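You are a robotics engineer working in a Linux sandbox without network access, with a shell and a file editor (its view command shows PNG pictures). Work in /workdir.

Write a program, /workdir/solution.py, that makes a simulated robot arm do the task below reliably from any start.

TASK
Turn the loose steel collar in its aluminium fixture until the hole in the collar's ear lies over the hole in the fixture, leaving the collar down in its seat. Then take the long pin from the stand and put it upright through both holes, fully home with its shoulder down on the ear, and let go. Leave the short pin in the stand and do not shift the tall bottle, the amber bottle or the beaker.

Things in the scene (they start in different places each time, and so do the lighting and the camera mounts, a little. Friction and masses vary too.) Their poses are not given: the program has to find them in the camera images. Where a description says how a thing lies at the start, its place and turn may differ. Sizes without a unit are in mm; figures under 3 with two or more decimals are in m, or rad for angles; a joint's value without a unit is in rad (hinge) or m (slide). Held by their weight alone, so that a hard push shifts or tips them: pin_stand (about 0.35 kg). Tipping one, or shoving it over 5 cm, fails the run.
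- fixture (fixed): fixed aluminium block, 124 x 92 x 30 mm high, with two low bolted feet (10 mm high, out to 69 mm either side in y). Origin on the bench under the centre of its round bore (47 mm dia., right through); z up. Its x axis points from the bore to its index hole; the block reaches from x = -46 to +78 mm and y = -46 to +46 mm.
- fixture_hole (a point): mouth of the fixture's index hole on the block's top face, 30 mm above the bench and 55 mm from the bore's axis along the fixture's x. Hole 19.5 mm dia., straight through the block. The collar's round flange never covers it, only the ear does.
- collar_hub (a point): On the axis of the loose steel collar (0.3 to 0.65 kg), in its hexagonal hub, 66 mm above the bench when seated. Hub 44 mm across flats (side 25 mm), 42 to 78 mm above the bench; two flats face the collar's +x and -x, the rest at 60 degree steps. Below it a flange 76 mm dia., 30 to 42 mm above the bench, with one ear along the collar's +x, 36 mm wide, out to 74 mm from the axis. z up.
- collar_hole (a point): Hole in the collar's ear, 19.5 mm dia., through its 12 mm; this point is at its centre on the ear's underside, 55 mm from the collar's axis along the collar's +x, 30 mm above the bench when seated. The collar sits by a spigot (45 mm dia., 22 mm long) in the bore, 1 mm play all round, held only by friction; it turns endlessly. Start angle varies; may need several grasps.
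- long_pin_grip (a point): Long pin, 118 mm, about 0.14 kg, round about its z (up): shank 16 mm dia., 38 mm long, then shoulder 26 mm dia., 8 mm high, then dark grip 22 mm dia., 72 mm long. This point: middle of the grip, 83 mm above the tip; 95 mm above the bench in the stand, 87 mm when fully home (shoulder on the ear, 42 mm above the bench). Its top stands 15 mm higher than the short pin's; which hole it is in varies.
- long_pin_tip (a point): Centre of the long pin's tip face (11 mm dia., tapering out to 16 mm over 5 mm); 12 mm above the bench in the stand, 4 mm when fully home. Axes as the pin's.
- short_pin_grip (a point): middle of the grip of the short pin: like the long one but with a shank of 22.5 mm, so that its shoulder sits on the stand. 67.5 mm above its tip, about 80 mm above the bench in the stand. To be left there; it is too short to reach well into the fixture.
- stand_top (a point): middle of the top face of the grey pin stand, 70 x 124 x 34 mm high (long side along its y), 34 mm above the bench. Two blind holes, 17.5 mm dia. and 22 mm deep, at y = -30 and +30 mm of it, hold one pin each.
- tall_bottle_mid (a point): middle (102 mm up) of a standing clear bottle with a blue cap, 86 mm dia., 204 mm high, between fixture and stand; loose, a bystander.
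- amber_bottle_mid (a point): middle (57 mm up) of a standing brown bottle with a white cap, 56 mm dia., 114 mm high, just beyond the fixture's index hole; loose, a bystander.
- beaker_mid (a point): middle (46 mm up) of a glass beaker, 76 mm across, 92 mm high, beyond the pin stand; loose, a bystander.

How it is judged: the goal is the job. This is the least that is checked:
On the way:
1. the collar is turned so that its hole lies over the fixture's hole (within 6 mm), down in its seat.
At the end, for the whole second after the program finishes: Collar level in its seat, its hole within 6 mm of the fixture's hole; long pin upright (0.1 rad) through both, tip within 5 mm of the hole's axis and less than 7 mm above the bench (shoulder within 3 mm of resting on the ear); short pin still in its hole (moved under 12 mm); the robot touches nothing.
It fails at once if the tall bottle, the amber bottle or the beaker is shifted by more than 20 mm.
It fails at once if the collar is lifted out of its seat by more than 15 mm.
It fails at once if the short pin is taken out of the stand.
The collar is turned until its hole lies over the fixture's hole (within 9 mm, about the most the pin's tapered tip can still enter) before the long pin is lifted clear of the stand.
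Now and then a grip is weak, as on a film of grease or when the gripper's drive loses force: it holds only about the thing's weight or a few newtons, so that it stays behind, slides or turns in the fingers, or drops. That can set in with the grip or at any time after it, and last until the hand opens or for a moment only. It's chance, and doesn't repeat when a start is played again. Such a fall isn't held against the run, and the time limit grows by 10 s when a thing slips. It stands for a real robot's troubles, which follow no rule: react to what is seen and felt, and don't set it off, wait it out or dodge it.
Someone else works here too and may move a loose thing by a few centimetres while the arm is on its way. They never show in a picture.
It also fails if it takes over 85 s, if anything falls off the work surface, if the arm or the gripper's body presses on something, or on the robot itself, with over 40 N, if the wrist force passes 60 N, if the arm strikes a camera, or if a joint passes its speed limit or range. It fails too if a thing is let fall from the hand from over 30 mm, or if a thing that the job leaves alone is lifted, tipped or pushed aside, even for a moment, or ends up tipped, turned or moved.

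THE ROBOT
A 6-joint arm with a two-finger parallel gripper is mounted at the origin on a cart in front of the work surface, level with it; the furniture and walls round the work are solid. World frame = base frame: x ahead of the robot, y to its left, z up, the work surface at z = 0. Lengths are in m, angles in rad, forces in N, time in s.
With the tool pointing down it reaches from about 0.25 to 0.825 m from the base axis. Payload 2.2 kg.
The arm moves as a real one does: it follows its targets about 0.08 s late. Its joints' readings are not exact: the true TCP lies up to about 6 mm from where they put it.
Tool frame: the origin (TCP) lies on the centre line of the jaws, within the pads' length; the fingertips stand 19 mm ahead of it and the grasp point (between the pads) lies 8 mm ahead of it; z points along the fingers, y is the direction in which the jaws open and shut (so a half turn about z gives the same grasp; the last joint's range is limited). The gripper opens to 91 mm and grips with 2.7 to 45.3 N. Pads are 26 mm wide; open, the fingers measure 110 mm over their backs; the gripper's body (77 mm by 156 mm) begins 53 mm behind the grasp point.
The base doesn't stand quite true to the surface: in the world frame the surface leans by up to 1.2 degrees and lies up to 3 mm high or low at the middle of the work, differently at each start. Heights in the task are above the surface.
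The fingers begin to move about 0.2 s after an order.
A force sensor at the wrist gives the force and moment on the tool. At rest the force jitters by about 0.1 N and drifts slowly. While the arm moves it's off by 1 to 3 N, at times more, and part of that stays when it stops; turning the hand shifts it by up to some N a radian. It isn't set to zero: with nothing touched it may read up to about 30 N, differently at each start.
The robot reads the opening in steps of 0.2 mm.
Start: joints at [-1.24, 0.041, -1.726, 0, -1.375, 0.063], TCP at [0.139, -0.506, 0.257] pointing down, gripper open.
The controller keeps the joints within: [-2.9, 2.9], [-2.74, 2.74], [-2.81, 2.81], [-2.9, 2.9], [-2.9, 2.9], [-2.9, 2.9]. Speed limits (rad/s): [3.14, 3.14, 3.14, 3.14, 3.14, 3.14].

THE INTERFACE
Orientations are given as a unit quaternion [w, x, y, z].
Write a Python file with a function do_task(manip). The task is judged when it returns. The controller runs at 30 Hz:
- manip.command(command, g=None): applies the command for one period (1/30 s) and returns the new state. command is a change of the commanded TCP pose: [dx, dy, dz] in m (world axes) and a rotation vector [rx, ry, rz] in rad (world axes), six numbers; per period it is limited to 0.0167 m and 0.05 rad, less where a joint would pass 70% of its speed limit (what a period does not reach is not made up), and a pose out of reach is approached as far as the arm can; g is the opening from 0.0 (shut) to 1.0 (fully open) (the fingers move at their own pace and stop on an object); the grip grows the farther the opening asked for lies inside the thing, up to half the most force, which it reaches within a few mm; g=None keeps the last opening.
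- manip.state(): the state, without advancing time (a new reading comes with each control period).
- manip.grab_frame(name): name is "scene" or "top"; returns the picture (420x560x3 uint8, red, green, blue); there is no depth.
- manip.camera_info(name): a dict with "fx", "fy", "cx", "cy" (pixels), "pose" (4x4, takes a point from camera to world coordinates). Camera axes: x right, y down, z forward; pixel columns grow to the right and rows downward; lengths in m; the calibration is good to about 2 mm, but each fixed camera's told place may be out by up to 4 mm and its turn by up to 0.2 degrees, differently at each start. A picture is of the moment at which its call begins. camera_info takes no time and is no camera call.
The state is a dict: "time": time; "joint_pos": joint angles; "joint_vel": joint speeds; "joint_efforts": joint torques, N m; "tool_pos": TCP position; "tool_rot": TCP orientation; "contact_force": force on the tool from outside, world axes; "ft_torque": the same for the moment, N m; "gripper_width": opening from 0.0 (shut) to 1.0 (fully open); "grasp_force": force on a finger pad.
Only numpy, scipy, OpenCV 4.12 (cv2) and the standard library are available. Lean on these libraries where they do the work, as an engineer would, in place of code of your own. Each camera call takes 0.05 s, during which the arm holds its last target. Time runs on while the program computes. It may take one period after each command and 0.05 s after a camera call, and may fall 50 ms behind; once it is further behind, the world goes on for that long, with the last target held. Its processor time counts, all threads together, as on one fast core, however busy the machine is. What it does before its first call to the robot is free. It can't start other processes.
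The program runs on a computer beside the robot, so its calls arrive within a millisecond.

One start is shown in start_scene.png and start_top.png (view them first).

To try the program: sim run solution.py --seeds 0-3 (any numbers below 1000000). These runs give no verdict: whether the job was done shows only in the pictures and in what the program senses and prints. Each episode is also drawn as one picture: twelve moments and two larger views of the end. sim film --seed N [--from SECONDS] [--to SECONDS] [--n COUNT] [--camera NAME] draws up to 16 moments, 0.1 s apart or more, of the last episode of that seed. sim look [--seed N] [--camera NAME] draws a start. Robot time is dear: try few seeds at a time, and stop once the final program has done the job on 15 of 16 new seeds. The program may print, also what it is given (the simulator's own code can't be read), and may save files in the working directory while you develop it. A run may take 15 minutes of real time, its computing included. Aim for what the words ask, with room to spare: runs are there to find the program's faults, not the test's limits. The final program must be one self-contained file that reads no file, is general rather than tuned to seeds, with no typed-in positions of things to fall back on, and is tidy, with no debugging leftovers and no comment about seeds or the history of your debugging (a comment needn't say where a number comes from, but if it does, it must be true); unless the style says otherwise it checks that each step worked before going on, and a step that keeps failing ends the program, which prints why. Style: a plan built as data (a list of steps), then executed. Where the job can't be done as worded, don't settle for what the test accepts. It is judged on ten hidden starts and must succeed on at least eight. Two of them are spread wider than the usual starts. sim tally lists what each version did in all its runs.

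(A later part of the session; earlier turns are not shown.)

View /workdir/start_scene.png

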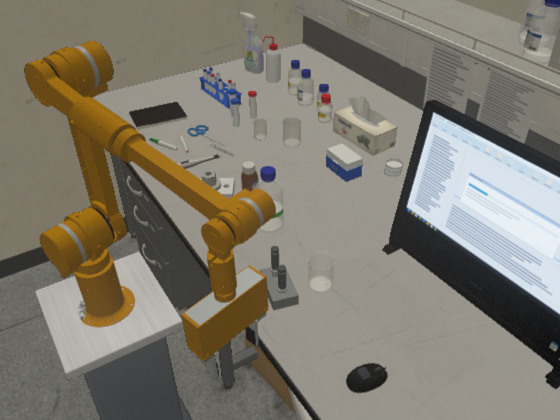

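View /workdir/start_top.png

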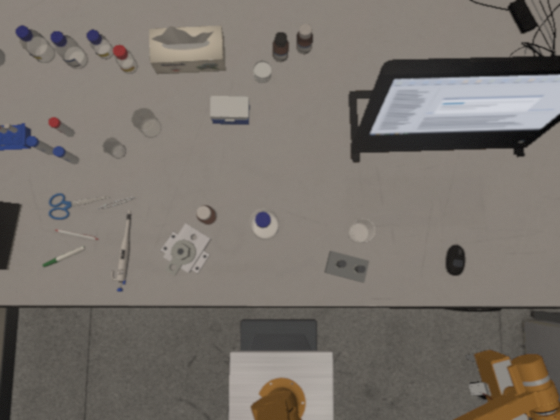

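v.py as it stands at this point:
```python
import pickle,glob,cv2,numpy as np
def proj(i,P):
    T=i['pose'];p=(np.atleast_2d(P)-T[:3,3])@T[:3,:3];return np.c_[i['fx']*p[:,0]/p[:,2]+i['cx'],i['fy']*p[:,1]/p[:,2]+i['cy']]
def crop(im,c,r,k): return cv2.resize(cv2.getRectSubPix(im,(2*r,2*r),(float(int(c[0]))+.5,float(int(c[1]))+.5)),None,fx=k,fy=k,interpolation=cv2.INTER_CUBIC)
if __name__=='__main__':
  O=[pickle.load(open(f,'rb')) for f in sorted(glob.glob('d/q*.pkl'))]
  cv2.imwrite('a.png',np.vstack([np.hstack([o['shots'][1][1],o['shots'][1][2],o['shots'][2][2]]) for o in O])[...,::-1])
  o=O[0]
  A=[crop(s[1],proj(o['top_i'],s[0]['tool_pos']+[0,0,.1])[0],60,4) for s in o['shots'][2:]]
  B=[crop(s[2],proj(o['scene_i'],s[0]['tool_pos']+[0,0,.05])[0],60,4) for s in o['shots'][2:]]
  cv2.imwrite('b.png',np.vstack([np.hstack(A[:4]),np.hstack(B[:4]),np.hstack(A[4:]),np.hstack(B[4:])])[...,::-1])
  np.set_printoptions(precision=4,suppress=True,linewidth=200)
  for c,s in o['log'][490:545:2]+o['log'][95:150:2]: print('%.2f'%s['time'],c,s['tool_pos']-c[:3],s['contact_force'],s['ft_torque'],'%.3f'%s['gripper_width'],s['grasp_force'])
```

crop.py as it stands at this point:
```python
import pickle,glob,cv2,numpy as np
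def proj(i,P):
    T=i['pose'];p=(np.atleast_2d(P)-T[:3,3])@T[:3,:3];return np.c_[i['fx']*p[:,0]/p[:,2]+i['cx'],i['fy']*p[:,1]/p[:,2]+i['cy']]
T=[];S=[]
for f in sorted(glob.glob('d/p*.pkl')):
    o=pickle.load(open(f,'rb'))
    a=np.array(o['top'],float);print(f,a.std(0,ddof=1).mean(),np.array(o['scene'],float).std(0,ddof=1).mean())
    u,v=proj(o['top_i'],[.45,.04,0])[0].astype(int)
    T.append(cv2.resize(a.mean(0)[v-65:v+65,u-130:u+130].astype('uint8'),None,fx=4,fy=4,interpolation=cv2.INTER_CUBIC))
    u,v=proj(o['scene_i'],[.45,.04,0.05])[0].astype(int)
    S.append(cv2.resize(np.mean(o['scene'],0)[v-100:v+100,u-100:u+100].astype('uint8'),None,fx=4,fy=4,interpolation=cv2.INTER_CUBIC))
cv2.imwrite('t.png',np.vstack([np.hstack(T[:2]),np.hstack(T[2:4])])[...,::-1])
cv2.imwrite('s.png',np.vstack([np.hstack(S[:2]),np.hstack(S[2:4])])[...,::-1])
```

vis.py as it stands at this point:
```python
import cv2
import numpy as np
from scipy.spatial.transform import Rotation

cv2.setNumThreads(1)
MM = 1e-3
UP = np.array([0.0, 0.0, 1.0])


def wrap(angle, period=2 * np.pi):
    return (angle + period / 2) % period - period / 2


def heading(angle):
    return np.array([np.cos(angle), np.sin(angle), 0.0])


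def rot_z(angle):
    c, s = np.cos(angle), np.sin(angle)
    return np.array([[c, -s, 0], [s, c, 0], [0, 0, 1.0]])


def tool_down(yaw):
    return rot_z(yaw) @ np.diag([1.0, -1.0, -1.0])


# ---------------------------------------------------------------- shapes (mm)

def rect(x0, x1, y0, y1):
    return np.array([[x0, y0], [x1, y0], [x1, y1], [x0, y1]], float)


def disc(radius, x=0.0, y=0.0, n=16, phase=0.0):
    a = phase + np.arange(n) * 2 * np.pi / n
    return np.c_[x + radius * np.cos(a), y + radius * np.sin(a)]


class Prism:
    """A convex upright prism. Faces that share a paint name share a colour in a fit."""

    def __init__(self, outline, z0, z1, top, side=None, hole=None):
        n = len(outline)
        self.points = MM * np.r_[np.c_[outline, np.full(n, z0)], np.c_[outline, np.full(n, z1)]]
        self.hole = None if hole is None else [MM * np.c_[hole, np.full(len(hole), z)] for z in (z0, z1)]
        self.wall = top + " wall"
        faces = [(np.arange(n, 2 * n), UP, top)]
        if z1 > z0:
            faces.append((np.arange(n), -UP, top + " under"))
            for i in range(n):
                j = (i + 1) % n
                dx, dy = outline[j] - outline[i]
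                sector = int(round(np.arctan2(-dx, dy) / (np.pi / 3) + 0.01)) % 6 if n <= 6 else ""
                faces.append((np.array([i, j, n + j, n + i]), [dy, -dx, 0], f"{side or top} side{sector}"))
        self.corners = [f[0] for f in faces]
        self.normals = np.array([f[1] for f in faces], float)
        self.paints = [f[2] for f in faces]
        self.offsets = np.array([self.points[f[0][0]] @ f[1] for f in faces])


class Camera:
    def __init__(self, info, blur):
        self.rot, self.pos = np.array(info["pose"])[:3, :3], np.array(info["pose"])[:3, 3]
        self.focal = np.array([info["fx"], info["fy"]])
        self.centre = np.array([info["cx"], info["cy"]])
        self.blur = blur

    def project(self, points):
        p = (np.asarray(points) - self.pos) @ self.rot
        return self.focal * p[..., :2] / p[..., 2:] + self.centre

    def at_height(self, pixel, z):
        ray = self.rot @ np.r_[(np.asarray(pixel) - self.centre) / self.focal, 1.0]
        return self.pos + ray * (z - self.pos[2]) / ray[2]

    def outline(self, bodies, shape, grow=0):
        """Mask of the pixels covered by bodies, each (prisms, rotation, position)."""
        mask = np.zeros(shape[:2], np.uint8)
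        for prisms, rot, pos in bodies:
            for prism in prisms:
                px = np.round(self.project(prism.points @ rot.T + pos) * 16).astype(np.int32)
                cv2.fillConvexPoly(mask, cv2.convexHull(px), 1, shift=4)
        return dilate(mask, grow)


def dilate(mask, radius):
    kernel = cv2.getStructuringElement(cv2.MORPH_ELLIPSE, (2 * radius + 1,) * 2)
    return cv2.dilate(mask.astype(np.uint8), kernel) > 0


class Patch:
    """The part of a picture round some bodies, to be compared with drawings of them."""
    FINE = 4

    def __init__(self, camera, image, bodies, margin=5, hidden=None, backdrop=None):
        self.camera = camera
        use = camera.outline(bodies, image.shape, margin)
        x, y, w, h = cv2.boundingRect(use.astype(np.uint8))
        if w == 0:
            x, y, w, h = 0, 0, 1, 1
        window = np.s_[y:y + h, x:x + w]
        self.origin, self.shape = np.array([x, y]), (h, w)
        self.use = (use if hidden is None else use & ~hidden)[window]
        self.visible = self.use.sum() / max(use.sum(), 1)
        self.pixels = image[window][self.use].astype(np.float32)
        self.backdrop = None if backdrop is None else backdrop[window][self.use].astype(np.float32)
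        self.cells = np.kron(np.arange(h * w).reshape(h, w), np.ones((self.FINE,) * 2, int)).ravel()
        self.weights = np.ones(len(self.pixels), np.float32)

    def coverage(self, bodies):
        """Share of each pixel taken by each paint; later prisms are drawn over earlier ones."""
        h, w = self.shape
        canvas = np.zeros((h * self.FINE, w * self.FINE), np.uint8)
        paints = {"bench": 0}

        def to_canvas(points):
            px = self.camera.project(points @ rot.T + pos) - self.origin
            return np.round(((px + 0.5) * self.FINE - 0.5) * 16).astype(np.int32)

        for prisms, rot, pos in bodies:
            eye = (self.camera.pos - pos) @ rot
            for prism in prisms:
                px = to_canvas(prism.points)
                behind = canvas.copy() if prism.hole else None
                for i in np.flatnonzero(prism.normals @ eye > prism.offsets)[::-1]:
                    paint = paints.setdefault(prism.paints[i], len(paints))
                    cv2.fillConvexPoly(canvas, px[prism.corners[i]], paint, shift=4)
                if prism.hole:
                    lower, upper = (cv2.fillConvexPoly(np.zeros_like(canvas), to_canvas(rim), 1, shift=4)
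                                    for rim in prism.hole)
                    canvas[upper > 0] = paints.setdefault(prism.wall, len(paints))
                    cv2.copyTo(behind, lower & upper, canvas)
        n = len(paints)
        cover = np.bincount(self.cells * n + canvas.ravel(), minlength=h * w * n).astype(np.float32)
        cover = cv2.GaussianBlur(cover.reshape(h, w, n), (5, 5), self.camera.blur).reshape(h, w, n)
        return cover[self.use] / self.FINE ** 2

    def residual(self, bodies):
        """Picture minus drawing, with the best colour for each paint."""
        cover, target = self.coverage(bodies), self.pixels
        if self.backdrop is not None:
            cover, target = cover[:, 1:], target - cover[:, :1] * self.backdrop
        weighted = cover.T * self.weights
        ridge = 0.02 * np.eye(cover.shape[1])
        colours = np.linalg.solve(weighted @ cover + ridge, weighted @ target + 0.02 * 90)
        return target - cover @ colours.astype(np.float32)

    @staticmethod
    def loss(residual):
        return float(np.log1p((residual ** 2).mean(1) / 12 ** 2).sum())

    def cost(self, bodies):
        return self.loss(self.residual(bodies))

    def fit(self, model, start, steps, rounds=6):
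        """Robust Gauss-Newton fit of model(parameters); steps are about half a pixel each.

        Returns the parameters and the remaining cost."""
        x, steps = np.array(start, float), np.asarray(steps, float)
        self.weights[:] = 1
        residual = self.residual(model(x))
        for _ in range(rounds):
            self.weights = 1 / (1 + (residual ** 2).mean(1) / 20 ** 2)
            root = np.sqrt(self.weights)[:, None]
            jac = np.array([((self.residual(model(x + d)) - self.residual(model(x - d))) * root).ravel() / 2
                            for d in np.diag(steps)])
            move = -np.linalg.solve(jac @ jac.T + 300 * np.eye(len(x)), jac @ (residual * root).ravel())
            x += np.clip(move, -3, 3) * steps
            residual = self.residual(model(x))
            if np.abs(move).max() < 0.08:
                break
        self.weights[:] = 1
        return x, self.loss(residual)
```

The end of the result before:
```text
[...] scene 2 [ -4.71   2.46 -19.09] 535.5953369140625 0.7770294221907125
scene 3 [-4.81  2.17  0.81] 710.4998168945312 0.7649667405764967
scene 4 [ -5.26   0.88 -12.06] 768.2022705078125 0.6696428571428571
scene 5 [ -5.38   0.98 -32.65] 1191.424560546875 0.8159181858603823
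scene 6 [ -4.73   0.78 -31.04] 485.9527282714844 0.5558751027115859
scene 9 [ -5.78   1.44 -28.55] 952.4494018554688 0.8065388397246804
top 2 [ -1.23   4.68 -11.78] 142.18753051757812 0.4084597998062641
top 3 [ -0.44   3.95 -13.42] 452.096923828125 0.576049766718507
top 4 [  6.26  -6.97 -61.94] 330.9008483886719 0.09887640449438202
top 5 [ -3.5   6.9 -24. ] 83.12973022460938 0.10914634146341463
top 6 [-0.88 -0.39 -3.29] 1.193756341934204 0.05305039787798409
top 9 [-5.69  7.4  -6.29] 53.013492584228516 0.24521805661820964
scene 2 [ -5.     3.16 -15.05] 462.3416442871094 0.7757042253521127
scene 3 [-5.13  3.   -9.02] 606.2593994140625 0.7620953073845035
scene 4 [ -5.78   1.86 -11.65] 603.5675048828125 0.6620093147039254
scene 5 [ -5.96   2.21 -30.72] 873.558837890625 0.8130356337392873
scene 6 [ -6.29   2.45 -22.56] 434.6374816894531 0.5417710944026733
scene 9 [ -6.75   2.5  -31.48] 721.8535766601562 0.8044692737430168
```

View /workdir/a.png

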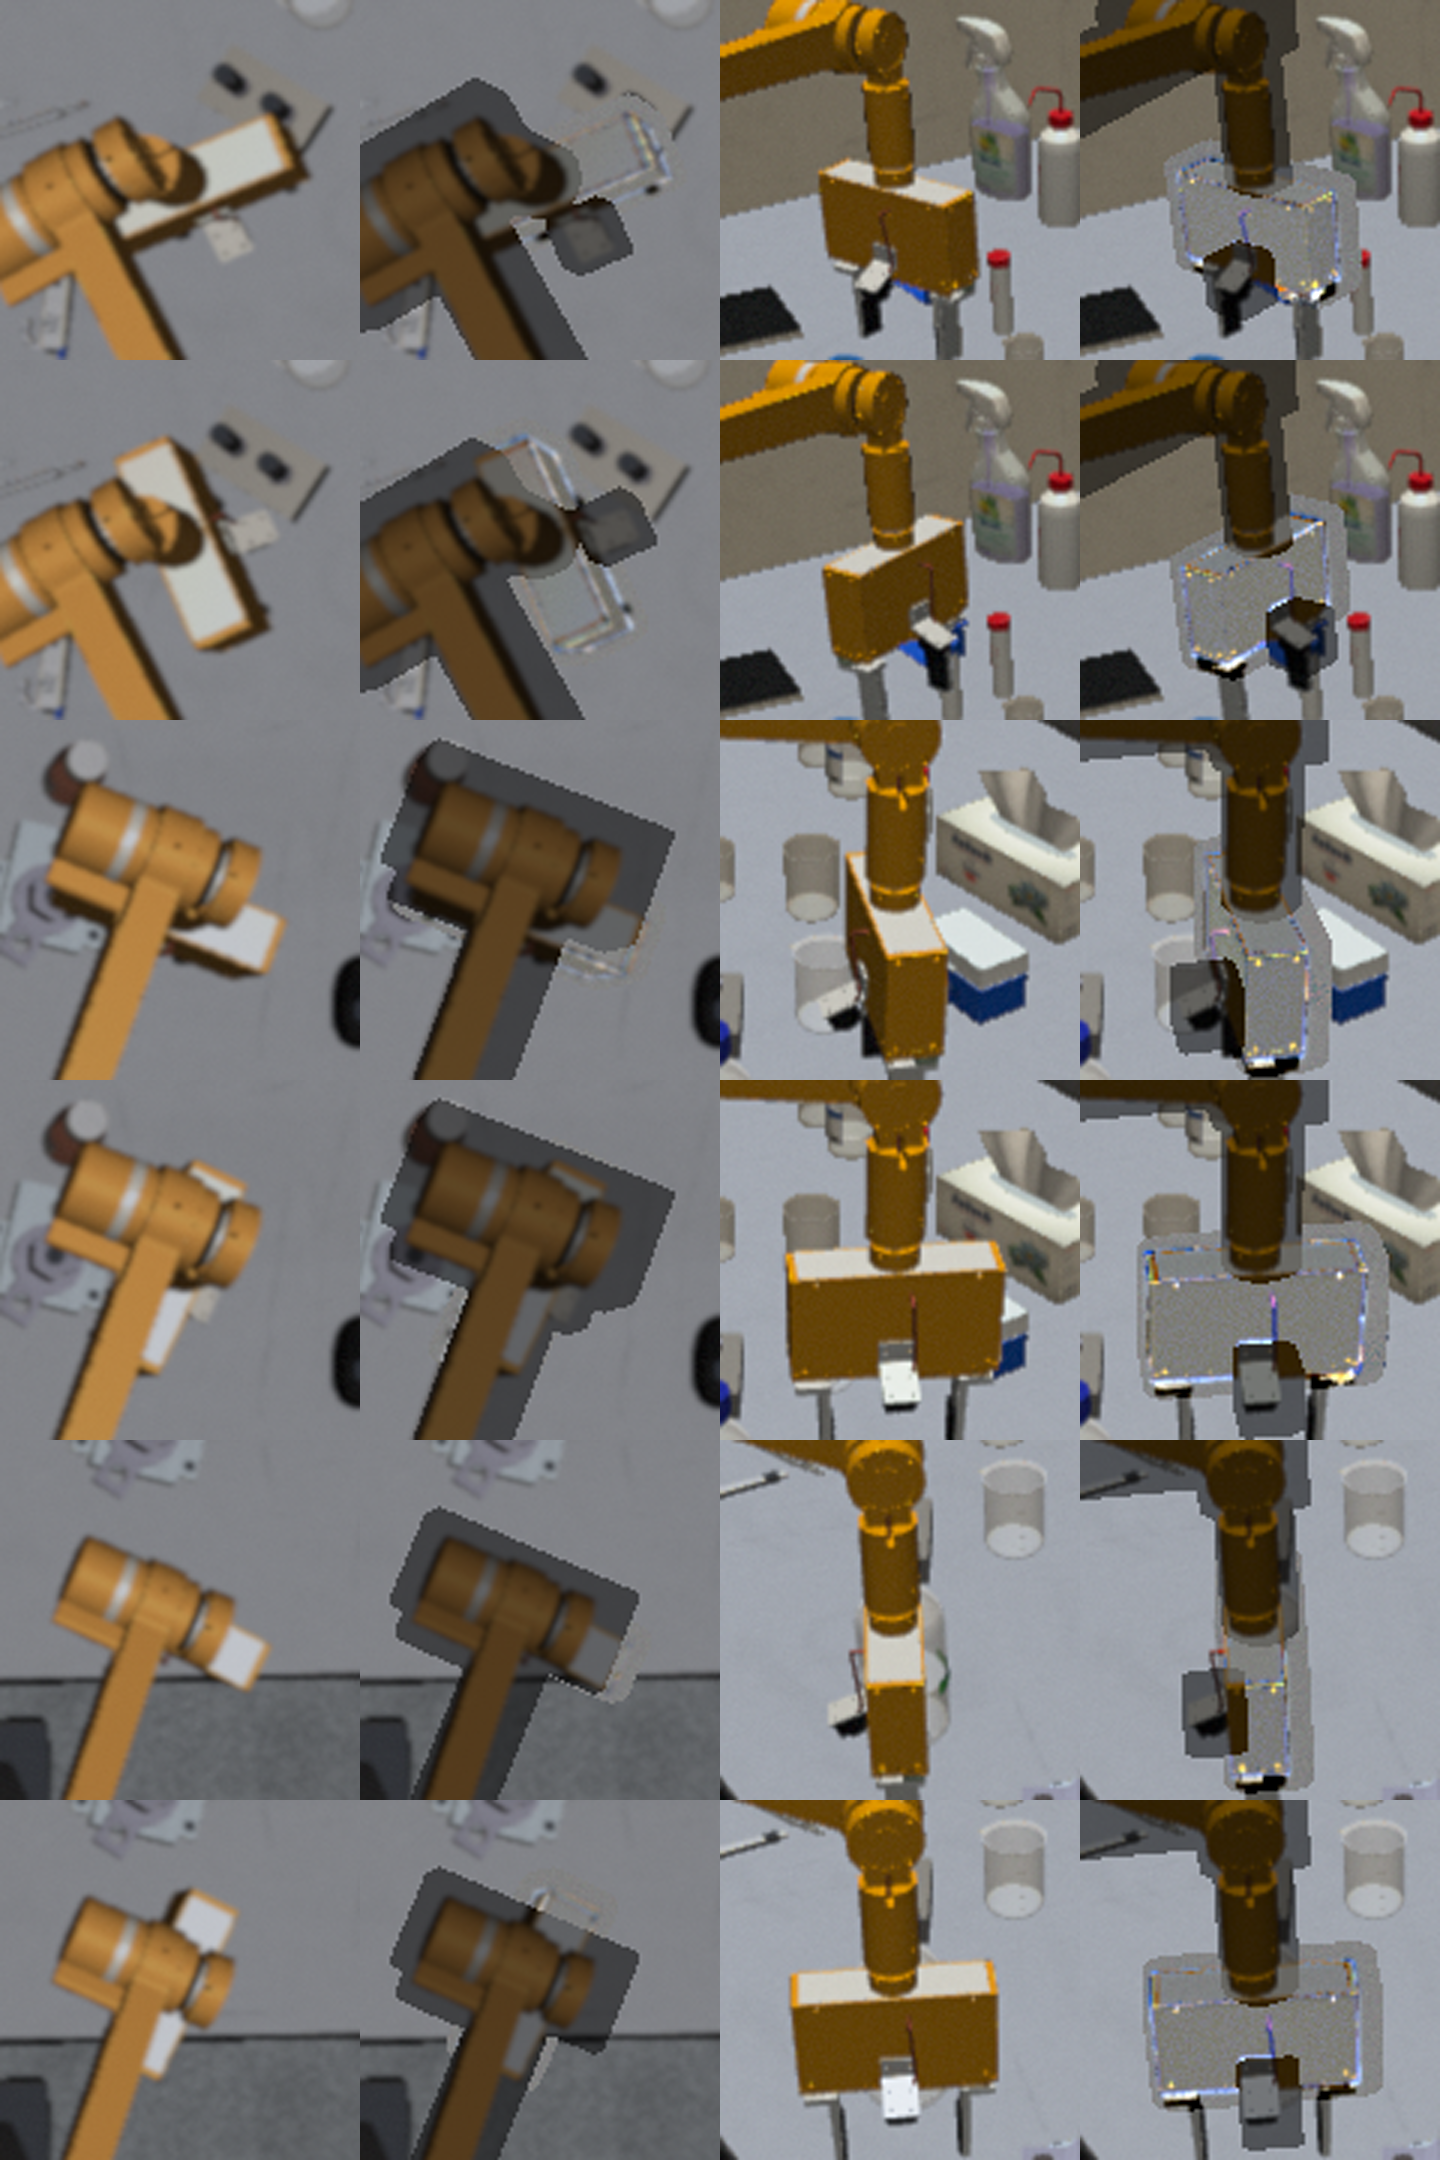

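```bash
cd /workdir; cat > see.py <<'E'

# ---------------------------------------------------------------- models

HOLE_REACH = 55 * MM        # bore to index hole, and collar axis to ear hole
EAR_TOP = 42 * MM
HUB_TOP = 78 * MM
SHANK = 38 * MM
PIN_LENGTH = 118 * MM
PIN_GRIP = 80 * MM          # where the long pin is held, above its tip
STAND_FLOOR = 12 * MM       # height of a pin's tip in the stand
STAND_PITCH = 60 * MM
GRASP_AHEAD = 8 * MM        # grasp point ahead of the TCP
TIPS_AHEAD = 19 * MM
WRIST_BEHIND = 282 * MM
FULL_OPENING = 91 * MM

FIXTURE = [Prism(rect(-33, 33, -69, 69), 0, 10, "alu"),
           *[Prism(disc(5.3, x, y, 10), 11, 11, "bolt") for x in (-22, 22) for y in (-59.3, 59.3)],
           Prism(rect(-46, 78, -46, 46), 0, 30, "alu", hole=disc(9.75, 55))]
COLLAR = [Prism(disc(38, n=24), 30, 42, "steel"),
          Prism(rect(33.5, 74, -18, 18), 30, 42, "steel", hole=disc(9.75, 55)),
          Prism(disc(37, n=24), 42, 42, "steel"),
          Prism(disc(25.4, n=6, phase=np.pi / 6), 42, 78, "steel", "hub"),
          Prism(disc(9.1), 78, 78, "socket")]
STAND = [Prism(rect(-35, 35, -62, 62), 0, 34, "stand"),
         *[Prism(disc(8.75, 0, y), 34, 34, "stand hole") for y in (-30, 30)]]
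PIN_HEAD = [Prism(disc(13), 38, 46, "pin steel"), Prism(disc(11), 46, 118, "grip")]
LONG_PIN = [Prism(disc(6.7), 0, 4, "pin steel"), Prism(disc(8), 4, 38, "pin steel"), *PIN_HEAD]
LONG_IN_STAND = [Prism(disc(8), 22, 38, "pin steel"), *PIN_HEAD]
SHORT_IN_STAND = [Prism(disc(13), 22.5, 30.5, "pin steel"), Prism(disc(11), 30.5, 102.5, "grip")]
TALL_BOTTLE = [Prism(disc(43), 0, 160, ""), Prism(disc(26), 160, 204, "")]
AMBER_BOTTLE = [Prism(disc(28), 0, 90, ""), Prism(disc(20), 90, 114, "")]
COLLAR_SWEEP = [Prism(disc(76), 30, 42, "")]

# The hand frame is the tool frame turned half round its x axis: z points back up the hand.
HAND_BOX = [Prism(rect(-21.5, 21.5, -78, 78), 62, 150, "box"), Prism(rect(-20, 20, -73, 73), 150, 150, "lid")]
HAND_EXTRAS = [Prism(disc(22), 150, 265, ""), Prism(rect(-58, -22, -16, 16), 45, 85, "")]
HAND_RAILS = [Prism(rect(-22, 22, -78, 78), 45, 58, "")]
# These two have their origin at the wrist; x runs out along the forearm.
WRIST = [Prism(rect(-24, 24, -16, 98), -8, 8, ""), Prism(rect(-42, 0, 45, 96), -8, 8, ""),
         Prism(rect(-300, 0, 19, 47), -12, 12, "")]
FOREARM = [Prism(rect(-45, 45, -35, 115), -45, 45, ""), Prism(rect(-520, 0, -5, 70), -40, 40, "")]


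def fingers(opening):
    half = opening / MM / 2
    return [Prism(rect(-13, 13, y, y + 10), -19, 45, "") for y in (half, -half - 10)]


def upright(prisms, position, yaw=0.0):
    return prisms, rot_z(yaw), np.asarray(position, float)


def on_bench(xy):
    return np.array([xy[0], xy[1], 0.0])


def moved(bodies, shift):
    return [(prisms, rot, pos + shift) for prisms, rot, pos in bodies]


def fixture_model(x):
    """x: the fixture's x, y and yaw, the collar's yaw, the collar's play in x and y."""
    return [upright(FIXTURE, on_bench(x), x[2]), upright(COLLAR, on_bench(x[:2] + x[4:6]), x[3])]


def stand_holes(x):
    """Where the two pins' tips are; x: the stand's x, y and yaw, then each pin's play in x and y."""
    side = STAND_PITCH / 2 * heading(x[2] + np.pi / 2)
    return on_bench(x) + STAND_FLOOR * UP + [on_bench(x[3:5]) - side, on_bench(x[5:7]) + side]


def stand_model(x, long_hole, camera, long_there=True):
    pins = [upright(LONG_IN_STAND if i == long_hole else SHORT_IN_STAND, tip)
            for i, tip in enumerate(stand_holes(x)) if long_there or i != long_hole]
    pins.sort(key=lambda pin: -np.linalg.norm((pin[2] - camera.pos)[:2]))
    return [upright(STAND, on_bench(x), x[2]), *pins]


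# ---------------------------------------------------------------- finding things in pictures

class StepFailed(Exception):
    pass


def require(condition, why):
    if not condition:
        raise StepFailed(why)


def work_area(camera, shape):
    """Mask of the pixels that show the bench ahead of the robot, within its reach."""
    a = np.linspace(-1.1, 1.1, 24)
    rim = np.r_[[0.83 * heading(t) for t in a], [0.3 * heading(t) for t in a[::-1]]]
    return cv2.fillPoly(np.zeros(shape[:2], np.uint8), [camera.project(rim).astype(np.int32)], 1) > 0


def darkness(image, inner, outer):
    """How much darker each spot is than its surroundings, as a log ratio."""
    grey = np.log(image.mean(2, dtype=np.float32) + 10)
    return cv2.GaussianBlur(grey, (0, 0), outer) - cv2.GaussianBlur(grey, (0, 0), inner)


def peaks(score, allowed, least):
    rows, cols = np.nonzero((score == cv2.dilate(score, np.ones((7, 7), np.uint8))) & allowed & (score > least))
    return np.c_[cols, rows]


def sample(score, pixels):
    return map_coordinates(score, [pixels[..., 1], pixels[..., 0]], order=1)


def best_fit(camera, image, model, starts, steps):
    """Fits each start and returns the one that leaves the least of its patch unexplained."""
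    results = []
    for start in starts:
        patch = Patch(camera, image, model(start))
        x, cost = patch.fit(model, start, steps, rounds=3)
        results.append((cost / patch.cost([]), x))
    return min(results, key=lambda result: result[0], default=(1.0, None))


def find_fixture(camera, image):
    """Looks for the dark socket in the hub with the dark bolts round it."""
    bolt_map = darkness(image, 1.0, 2.5)
    bolts = np.array([prism.points.mean(0) for prism in FIXTURE[1:5]])
    yaws = np.arange(0, np.pi, 0.05)
    patterns = np.array([bolts @ rot_z(yaw).T for yaw in yaws])
    found = []
    for pixel in peaks(darkness(image, 1.8, 5), work_area(camera, image.shape), 0.08):
        centre = on_bench(camera.at_height(pixel, HUB_TOP))
        score = np.sort(sample(bolt_map, camera.project(centre + patterns)))[:, :3] @ [0.5, 1, 0.5]
        found.append((score.max(), centre, yaws[score.argmax()]))
    found.sort(key=lambda item: -item[0])
    starts = [np.r_[centre[:2], yaw + flip] for _, centre, yaw in found[:3] for flip in (0, np.pi)]
    unexplained, x = best_fit(camera, image, lambda x: [upright(FIXTURE + COLLAR[2:], on_bench(x), x[2])],
                              starts, [1.5 * MM, 1.5 * MM, 0.025])
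    require(unexplained < 0.7, "the fixture is not to be seen")
    return np.r_[x, 0, 0, 0]


def find_stand(camera, image, taken):
    """Looks for two dark pins the right distance apart."""
    score = darkness(image, 2.2, 6)
    pixels = peaks(score, work_area(camera, image.shape) & ~taken, 0.05)
    spots = [(on_bench(camera.at_height(pixel, 0.085)), score[pixel[1], pixel[0]]) for pixel in pixels]
    found = []
    for (a, dark_a), (b, dark_b) in combinations(spots, 2):
        if abs(np.linalg.norm(a - b) - STAND_PITCH) < 10 * MM:
            between = sample(score, camera.project([(a + b) / 2 + 0.085 * UP]))[0]
            found.append((min(dark_a, dark_b) - between, np.r_[(a + b)[:2] / 2, np.arctan2(*(a - b)[:2] * [-1, 1])]))
    found.sort(key=lambda item: -item[0])
    unexplained, x = best_fit(camera, image, lambda x: stand_model(np.r_[x, 0, 0, 0, 0], 0, camera),
                              [start for _, start in found[:4]], [1.5 * MM, 1.5 * MM, 0.03])
    require(unexplained < 0.6, "the pin stand is not to be seen")
    return np.r_[x, 0, 0, 0, 0]


def blobs(mask):
    """(centre, area, mask) of each blob."""
    count, labels, stats, centres = cv2.connectedComponentsWithStats(mask.astype(np.uint8))
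    return [(centres[i], stats[i, cv2.CC_STAT_AREA], labels == i) for i in range(1, count)
            if stats[i, cv2.CC_STAT_AREA] >= 20]


def nearest(places, near, within):
    places = [on_bench(p) for p in places if np.linalg.norm((p - near)[:2]) < within]
    return min(places, key=lambda p: np.linalg.norm((p - near)[:2]), default=None)


def find_tall_bottle(camera, image, near, hidden):
    red, green, blue = image.astype(np.float32).transpose(2, 0, 1)
    caps = blobs((blue > 1.5 * np.maximum(red, green) + 5) & work_area(camera, image.shape))
    return nearest([camera.at_height(centre, 0.195) for centre, area, mask in caps
                    if 110 < area < 400 and not (mask & hidden).any()], near, 0.25)


def find_amber_bottle(camera, image, near, hidden):
    red, green, blue = image.astype(np.float32).transpose(2, 0, 1)
    places = []
    for _, _, mask in blobs((red > 1.25 * np.maximum(green, blue) + 4) & work_area(camera, image.shape) & ~hidden):
        centre, radius = cv2.minEnclosingCircle(cv2.findNonZero(mask.astype(np.uint8)))
        if 7 < radius < 15 and not (dilate(mask, 2) & hidden).any():
            places.append(camera.at_height(centre, 0.05))
    return nearest(places, near, 0.15)


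def find_beaker(camera, image, near, taken):
    """The beaker's bottom shows as a bright disc."""
    allowed = camera.outline([upright([Prism(disc(210), 0, 0, "")], near)], image.shape) & ~taken
    grey = image.mean(2, dtype=np.float32)
    kernel = cv2.circle(np.zeros((31, 31), np.float32), (15, 15), 14, -1.0, 3)
    kernel = cv2.circle(kernel / -kernel.sum(), (15, 15), 9, 1 / (np.pi * 9 ** 2), -1)
    score = cv2.filter2D(grey, -1, kernel - kernel.mean())
    return camera.at_height(cv2.minMaxLoc(score, allowed.astype(np.uint8))[3], 0.0)


def fit_shift(patch, bodies, rounds=6):
    """The sideways shift in which the patch's camera sees the bodies, and the remaining cost."""
    axes = patch.camera.rot[:, :2]
    x, cost = patch.fit(lambda x: moved(bodies, axes @ x), [0, 0], [1.5 * MM] * 2, rounds)
    return axes @ x, cost


def search_shift(patch, bodies):
    """As fit_shift, for a shift that may be over a centimetre."""
    axes = patch.camera.rot[:, :2]
    grid = [axes @ [u, v] for u in np.arange(-2, 3) * 6 * MM for v in np.arange(-2, 3) * 6 * MM]
    rough = min(grid, key=lambda shift: patch.cost(moved(bodies, shift)))
    shift, cost = fit_shift(patch, moved(bodies, rough))
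    return rough + shift, cost
E
sed -i 's/^from scipy.spatial.transform import Rotation/from scipy.ndimage import map_coordinates\nfrom scipy.spatial.transform import Rotation/; s/^import cv2/from itertools import combinations\n\nimport cv2/' vis.py
cat > t4.py <<'E'
exec(open('vis.py').read()+open('see.py').read())
import pickle,glob,time
np.set_printoptions(precision=3,suppress=True,linewidth=200)
D=[]
for f in sorted(glob.glob('d/p*.pkl')):
    o=pickle.load(open(f,'rb'));D.append((o,o['top'][0],None))
for f in sorted(glob.glob('d/q*.pkl')):
    o=pickle.load(open(f,'rb'));D.append((o,*o['shots'][1][1:]))
_b=best_fit
def best_fit(*a):
    print('   ',[round(_b(*a[:3],[s],a[4])[0],2) for s in a[3]]);return _b(*a)
for o,top,sc in D:
    t=time.time();c=Camera(o['top_i'],.8);cs=Camera(o['scene_i'],.55)
    x=find_fixture(c,top)
    p=Patch(c,top,[upright(FIXTURE+COLLAR_SWEEP,on_bench(x),x[2])],3)
    A=np.arange(36)*np.pi/18;cost=np.array([p.cost(fixture_model(np.r_[x[:3],a,0,0])) for a in A]);print(cost.round()-cost.min().round())
    x[3]=A[cost.argmin()];x,_=p.fit(fixture_model,x,[.0015,.0015,.025,.03,.0015,.0015]);print(x[2:4],x[[0,1,4,5]]*1000,_)
    s=find_stand(c,top,c.outline(fixture_model(x),top.shape,3))
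    p=Patch(c,top,stand_model(s,0,c));
    for L in(0,1):
        s2,cost=p.fit(lambda x:stand_model(x,L,c),s,[.0015,.0015,.03]+[.0015]*4);print(s2*1000,cost)
    no=np.zeros(top.shape[:2],bool)
    tall=find_tall_bottle(c,top,on_bench((x[:2]+s[:2])/2),no);am=find_amber_bottle(c,top,on_bench(x)+.13*heading(x[2]),no)
    B=[upright(TALL_BOTTLE,tall),upright(AMBER_BOTTLE,am)]
    bk=find_beaker(c,top,on_bench(s),c.outline(B+fixture_model(x)+stand_model(s,0,c),top.shape,8))
    print('tall',tall,np.linalg.norm(tall[:2]-x[:2]),np.linalg.norm(tall[:2]-s[:2]),'amber',(am-on_bench(x))@rot_z(x[2]),'beaker',bk-on_bench(s),time.time()-t)
    if sc is not None:
        hid=cs.outline(B[:1],sc.shape,2)
        p=Patch(cs,sc,fixture_model(x),6,hid);print('scene',p.visible,search_shift(p,fixture_model(x)))
        p=Patch(cs,sc,stand_model(s,0,cs)+stand_model(s,1,cs),6,hid)
        for L in(0,1):print('scene',p.visible,search_shift(p,stand_model(s,L,cs)))
# wrist mask
V=[]
for o,_,_ in D[4:]:
    cam=Camera(o['top_i'],.8)
    for k in(2,3,4,5,6,9):
        s,im,_=o['shots'][k];q=s['joint_pos']
        R=Rotation.from_quat(s['tool_rot'],scalar_first=True).as_matrix()@np.diag([1,-1,-1]);P=s['tool_pos']
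        F=Rotation.from_euler('ZY',[q[0],q[1]-q[2]-np.pi/2]).as_matrix()
        hid=cam.outline(moved([(HAND_EXTRAS,R,P),(WRIST,F,P+R[:,2]*WRIST_BEHIND)],0),im.shape,1)
        p=Patch(cam,im,[(HAND_BOX,R,P)],5,hid,o['shots'][1][1]);sh,c=fit_shift(p,[(HAND_BOX,R,P)])
        hid=cam.outline(moved([(HAND_EXTRAS,R,P),(WRIST,F,P+R[:,2]*WRIST_BEHIND)],sh),im.shape,1)
        p=Patch(cam,im,[(HAND_BOX,R,P+sh)],5,hid,o['shots'][1][1]);sh2,c=fit_shift(p,[(HAND_BOX,R,P+sh)]);print(k,sh*1000,(sh+sh2)*1000,p.visible,c/len(p.pixels))
        from v import crop
        b=im.copy();b[hid]//=2;V.append(crop(b,cam.project(P+[0,0,.2]),55,3))
cv2.imwrite('a.png',np.vstack([np.hstack(V[:6]),np.hstack(V[6:])])[...,::-1])
E
OMP_NUM_THREADS=1 python3 t4.py
```

View /workdir/a.png

```text
    [0.25, 0.52, 0.47, 0.47, 0.44, 0.44]
[312. 353. 314. 284. 266. 272. 330. 340. 294. 264. 236. 240. 257. 234. 193. 127.   0. 123. 173. 187. 237. 230. 219. 240. 284. 297. 291. 274. 250. 257. 289. 310. 296. 268. 249. 272.]
[0.543 2.808] [ 489.468 -252.21     0.58    -0.011] 145.32791137695312
    [0.47, 0.17, 0.33, 0.9]
[ 605.487  325.069 -323.27    -0.289   -3.402    3.009    2.919] 72.35110473632812
[ 605.554  325.076 -323.758    1.23    -0.21     0.879   -1.211] 74.78720092773438
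<string>:83: RuntimeWarning: invalid value encountered in cast
Traceback (most recent call last):
  File "/workdir/t4.py", line 26, in <module>
    print('tall',tall,np.linalg.norm(tall[:2]-x[:2]),np.linalg.norm(tall[:2]-s[:2]),'amber',(am-on_bench(x))@rot_z(x[2]),'beaker',bk-on_bench(s),time.time()-t)
                                                                                             ~~^~~~~~~~~~~~
TypeError: unsupported operand type(s) for -: 'NoneType' and 'float'
```

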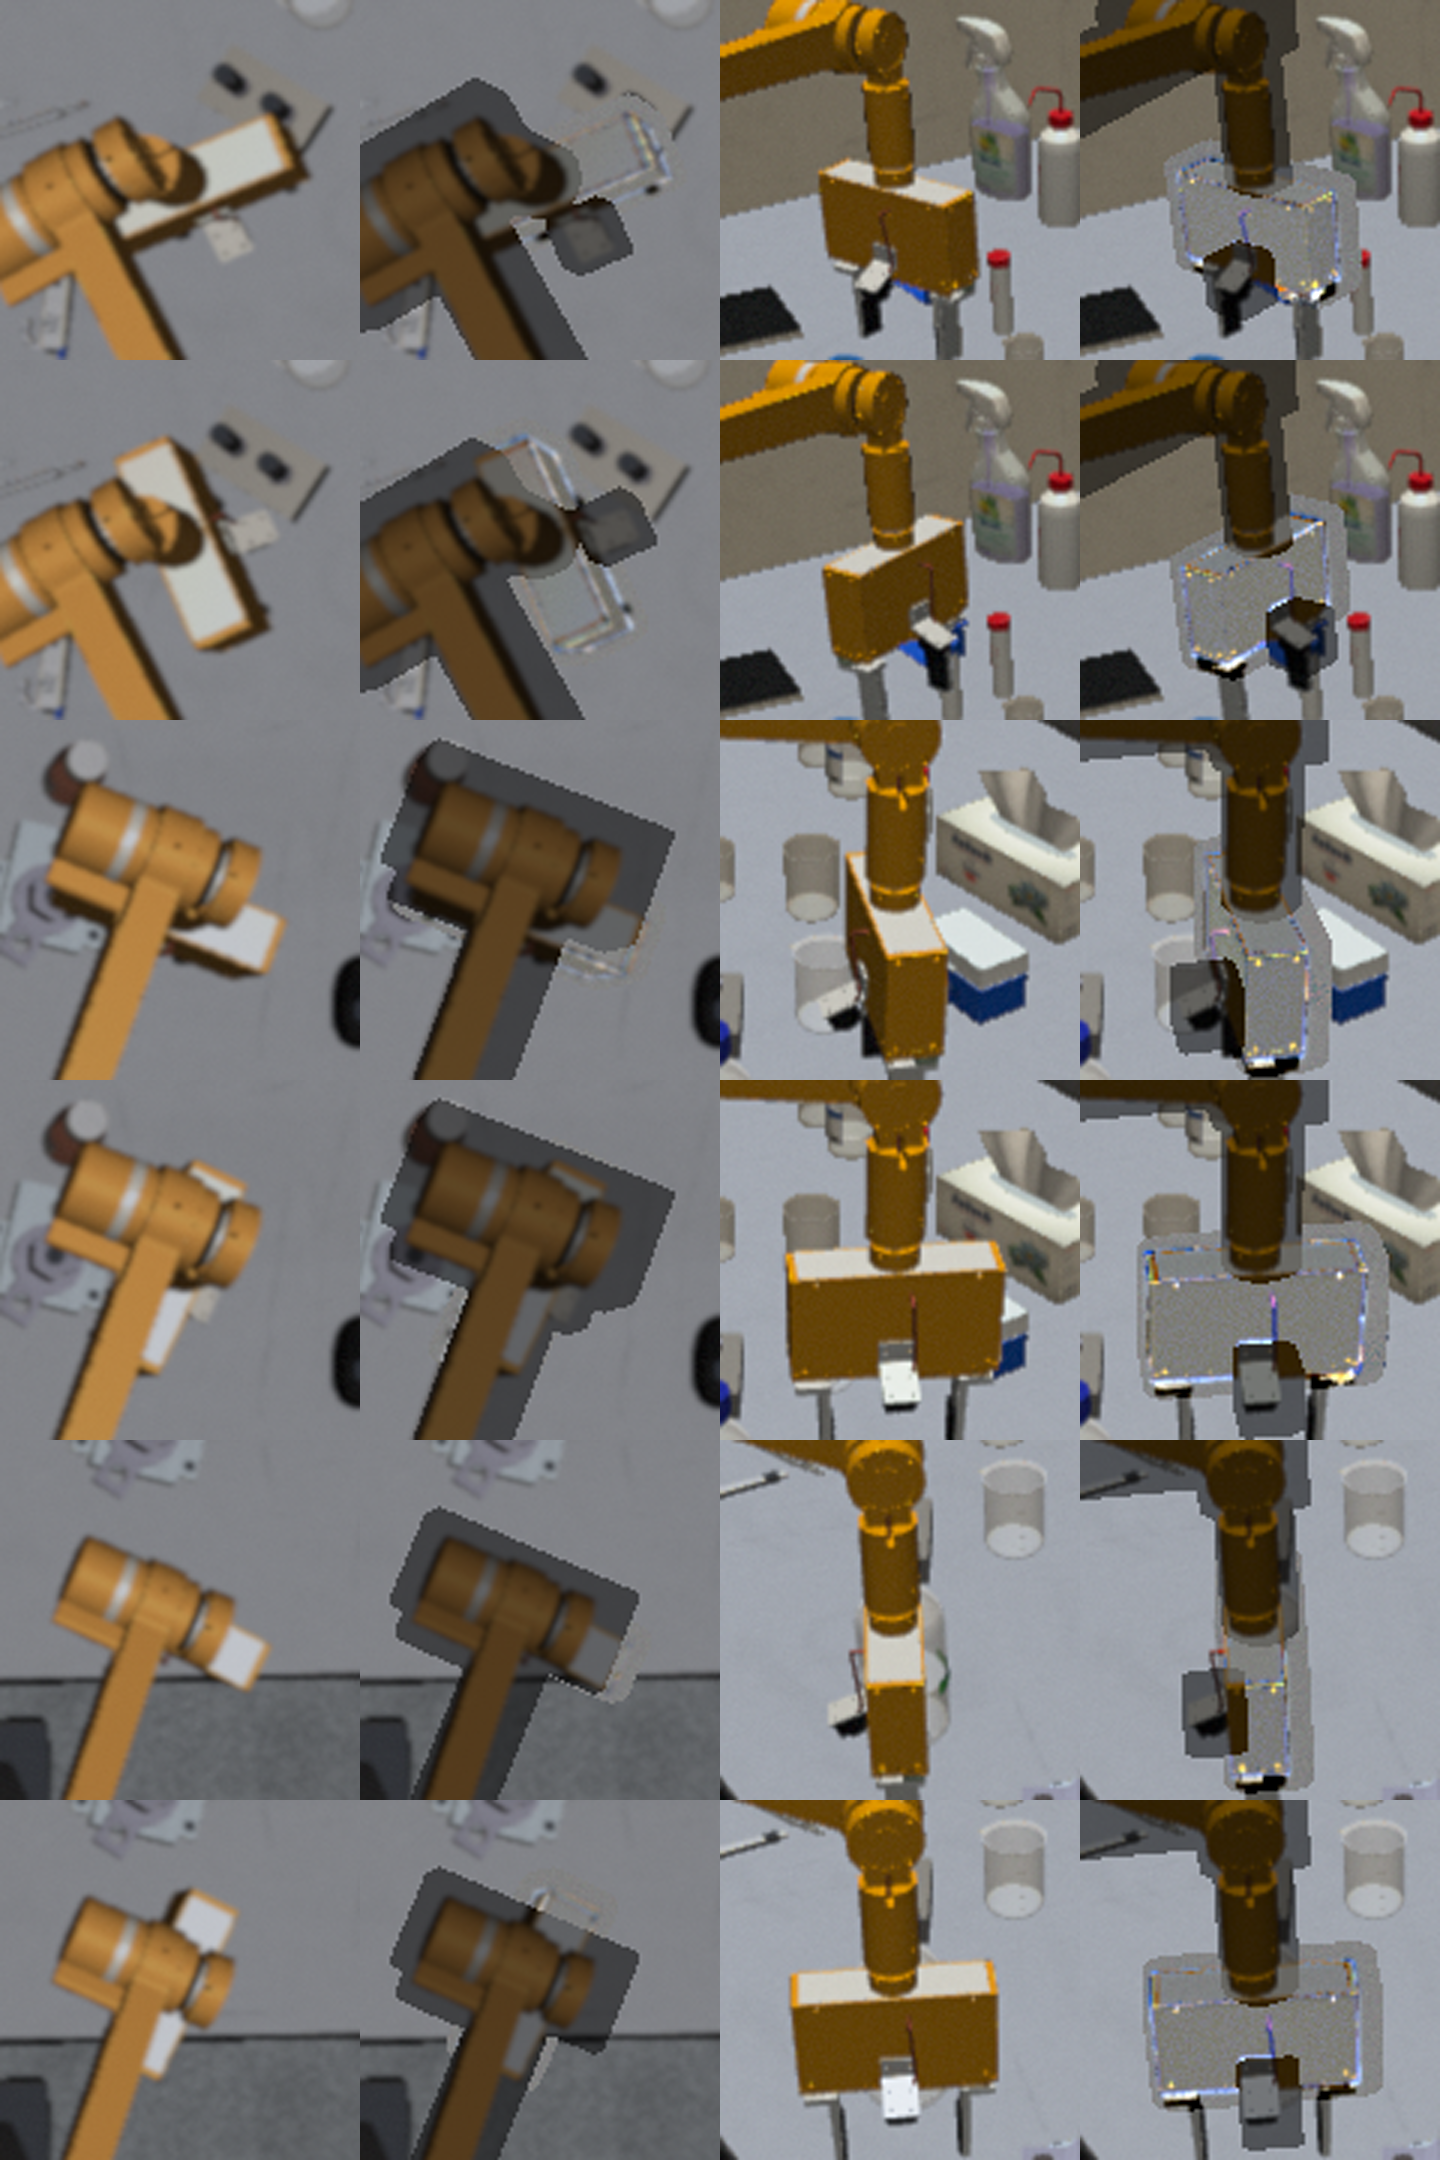

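```bash
cd /workdir; mkdir -p L; for s in $(seq 100 139); do f=$(sim look --seed $s --camera top | sed 's/picture: //'); mv $f L/t$s.png; done; ls L | wc -l
python3 - <<'E'
import pickle,glob,cv2,numpy as np
o=pickle.load(open(sorted(glob.glob('d/p*.pkl'))[0],'rb'));im=o['top'][0]
from v import proj
u,v=proj(o['top_i'],[.45,.04,0])[0].astype(int);print(im[v-65+15,u-130+186:u-130+208])
I=[cv2.imread(f)[130:310,120:440] for f in sorted(glob.glob('L/t*.png'))]
cv2.imwrite('a.png',np.vstack([np.hstack(I[i:i+5]) for i in range(0,40,5)]))
E
```

View /workdir/a.png

```text
40
[[137 133 123]
 [117 111 103]
 [ 91  80  72]
 [ 75  55  46]
 [ 74  50  40]
 [ 75  50  39]
 [ 76  51  40]
 [ 77  56  47]
 [ 87  74  66]
 [105  99  92]
 [129 126 118]
 [143 143 133]
 [155 155 146]
 [161 160 151]
 [161 161 152]
 [160 159 151]
 [152 152 142]
 [137 136 127]
 [110 107  99]
 [ 86  80  73]
 [ 91  84  77]
 [119 115 105]]
```

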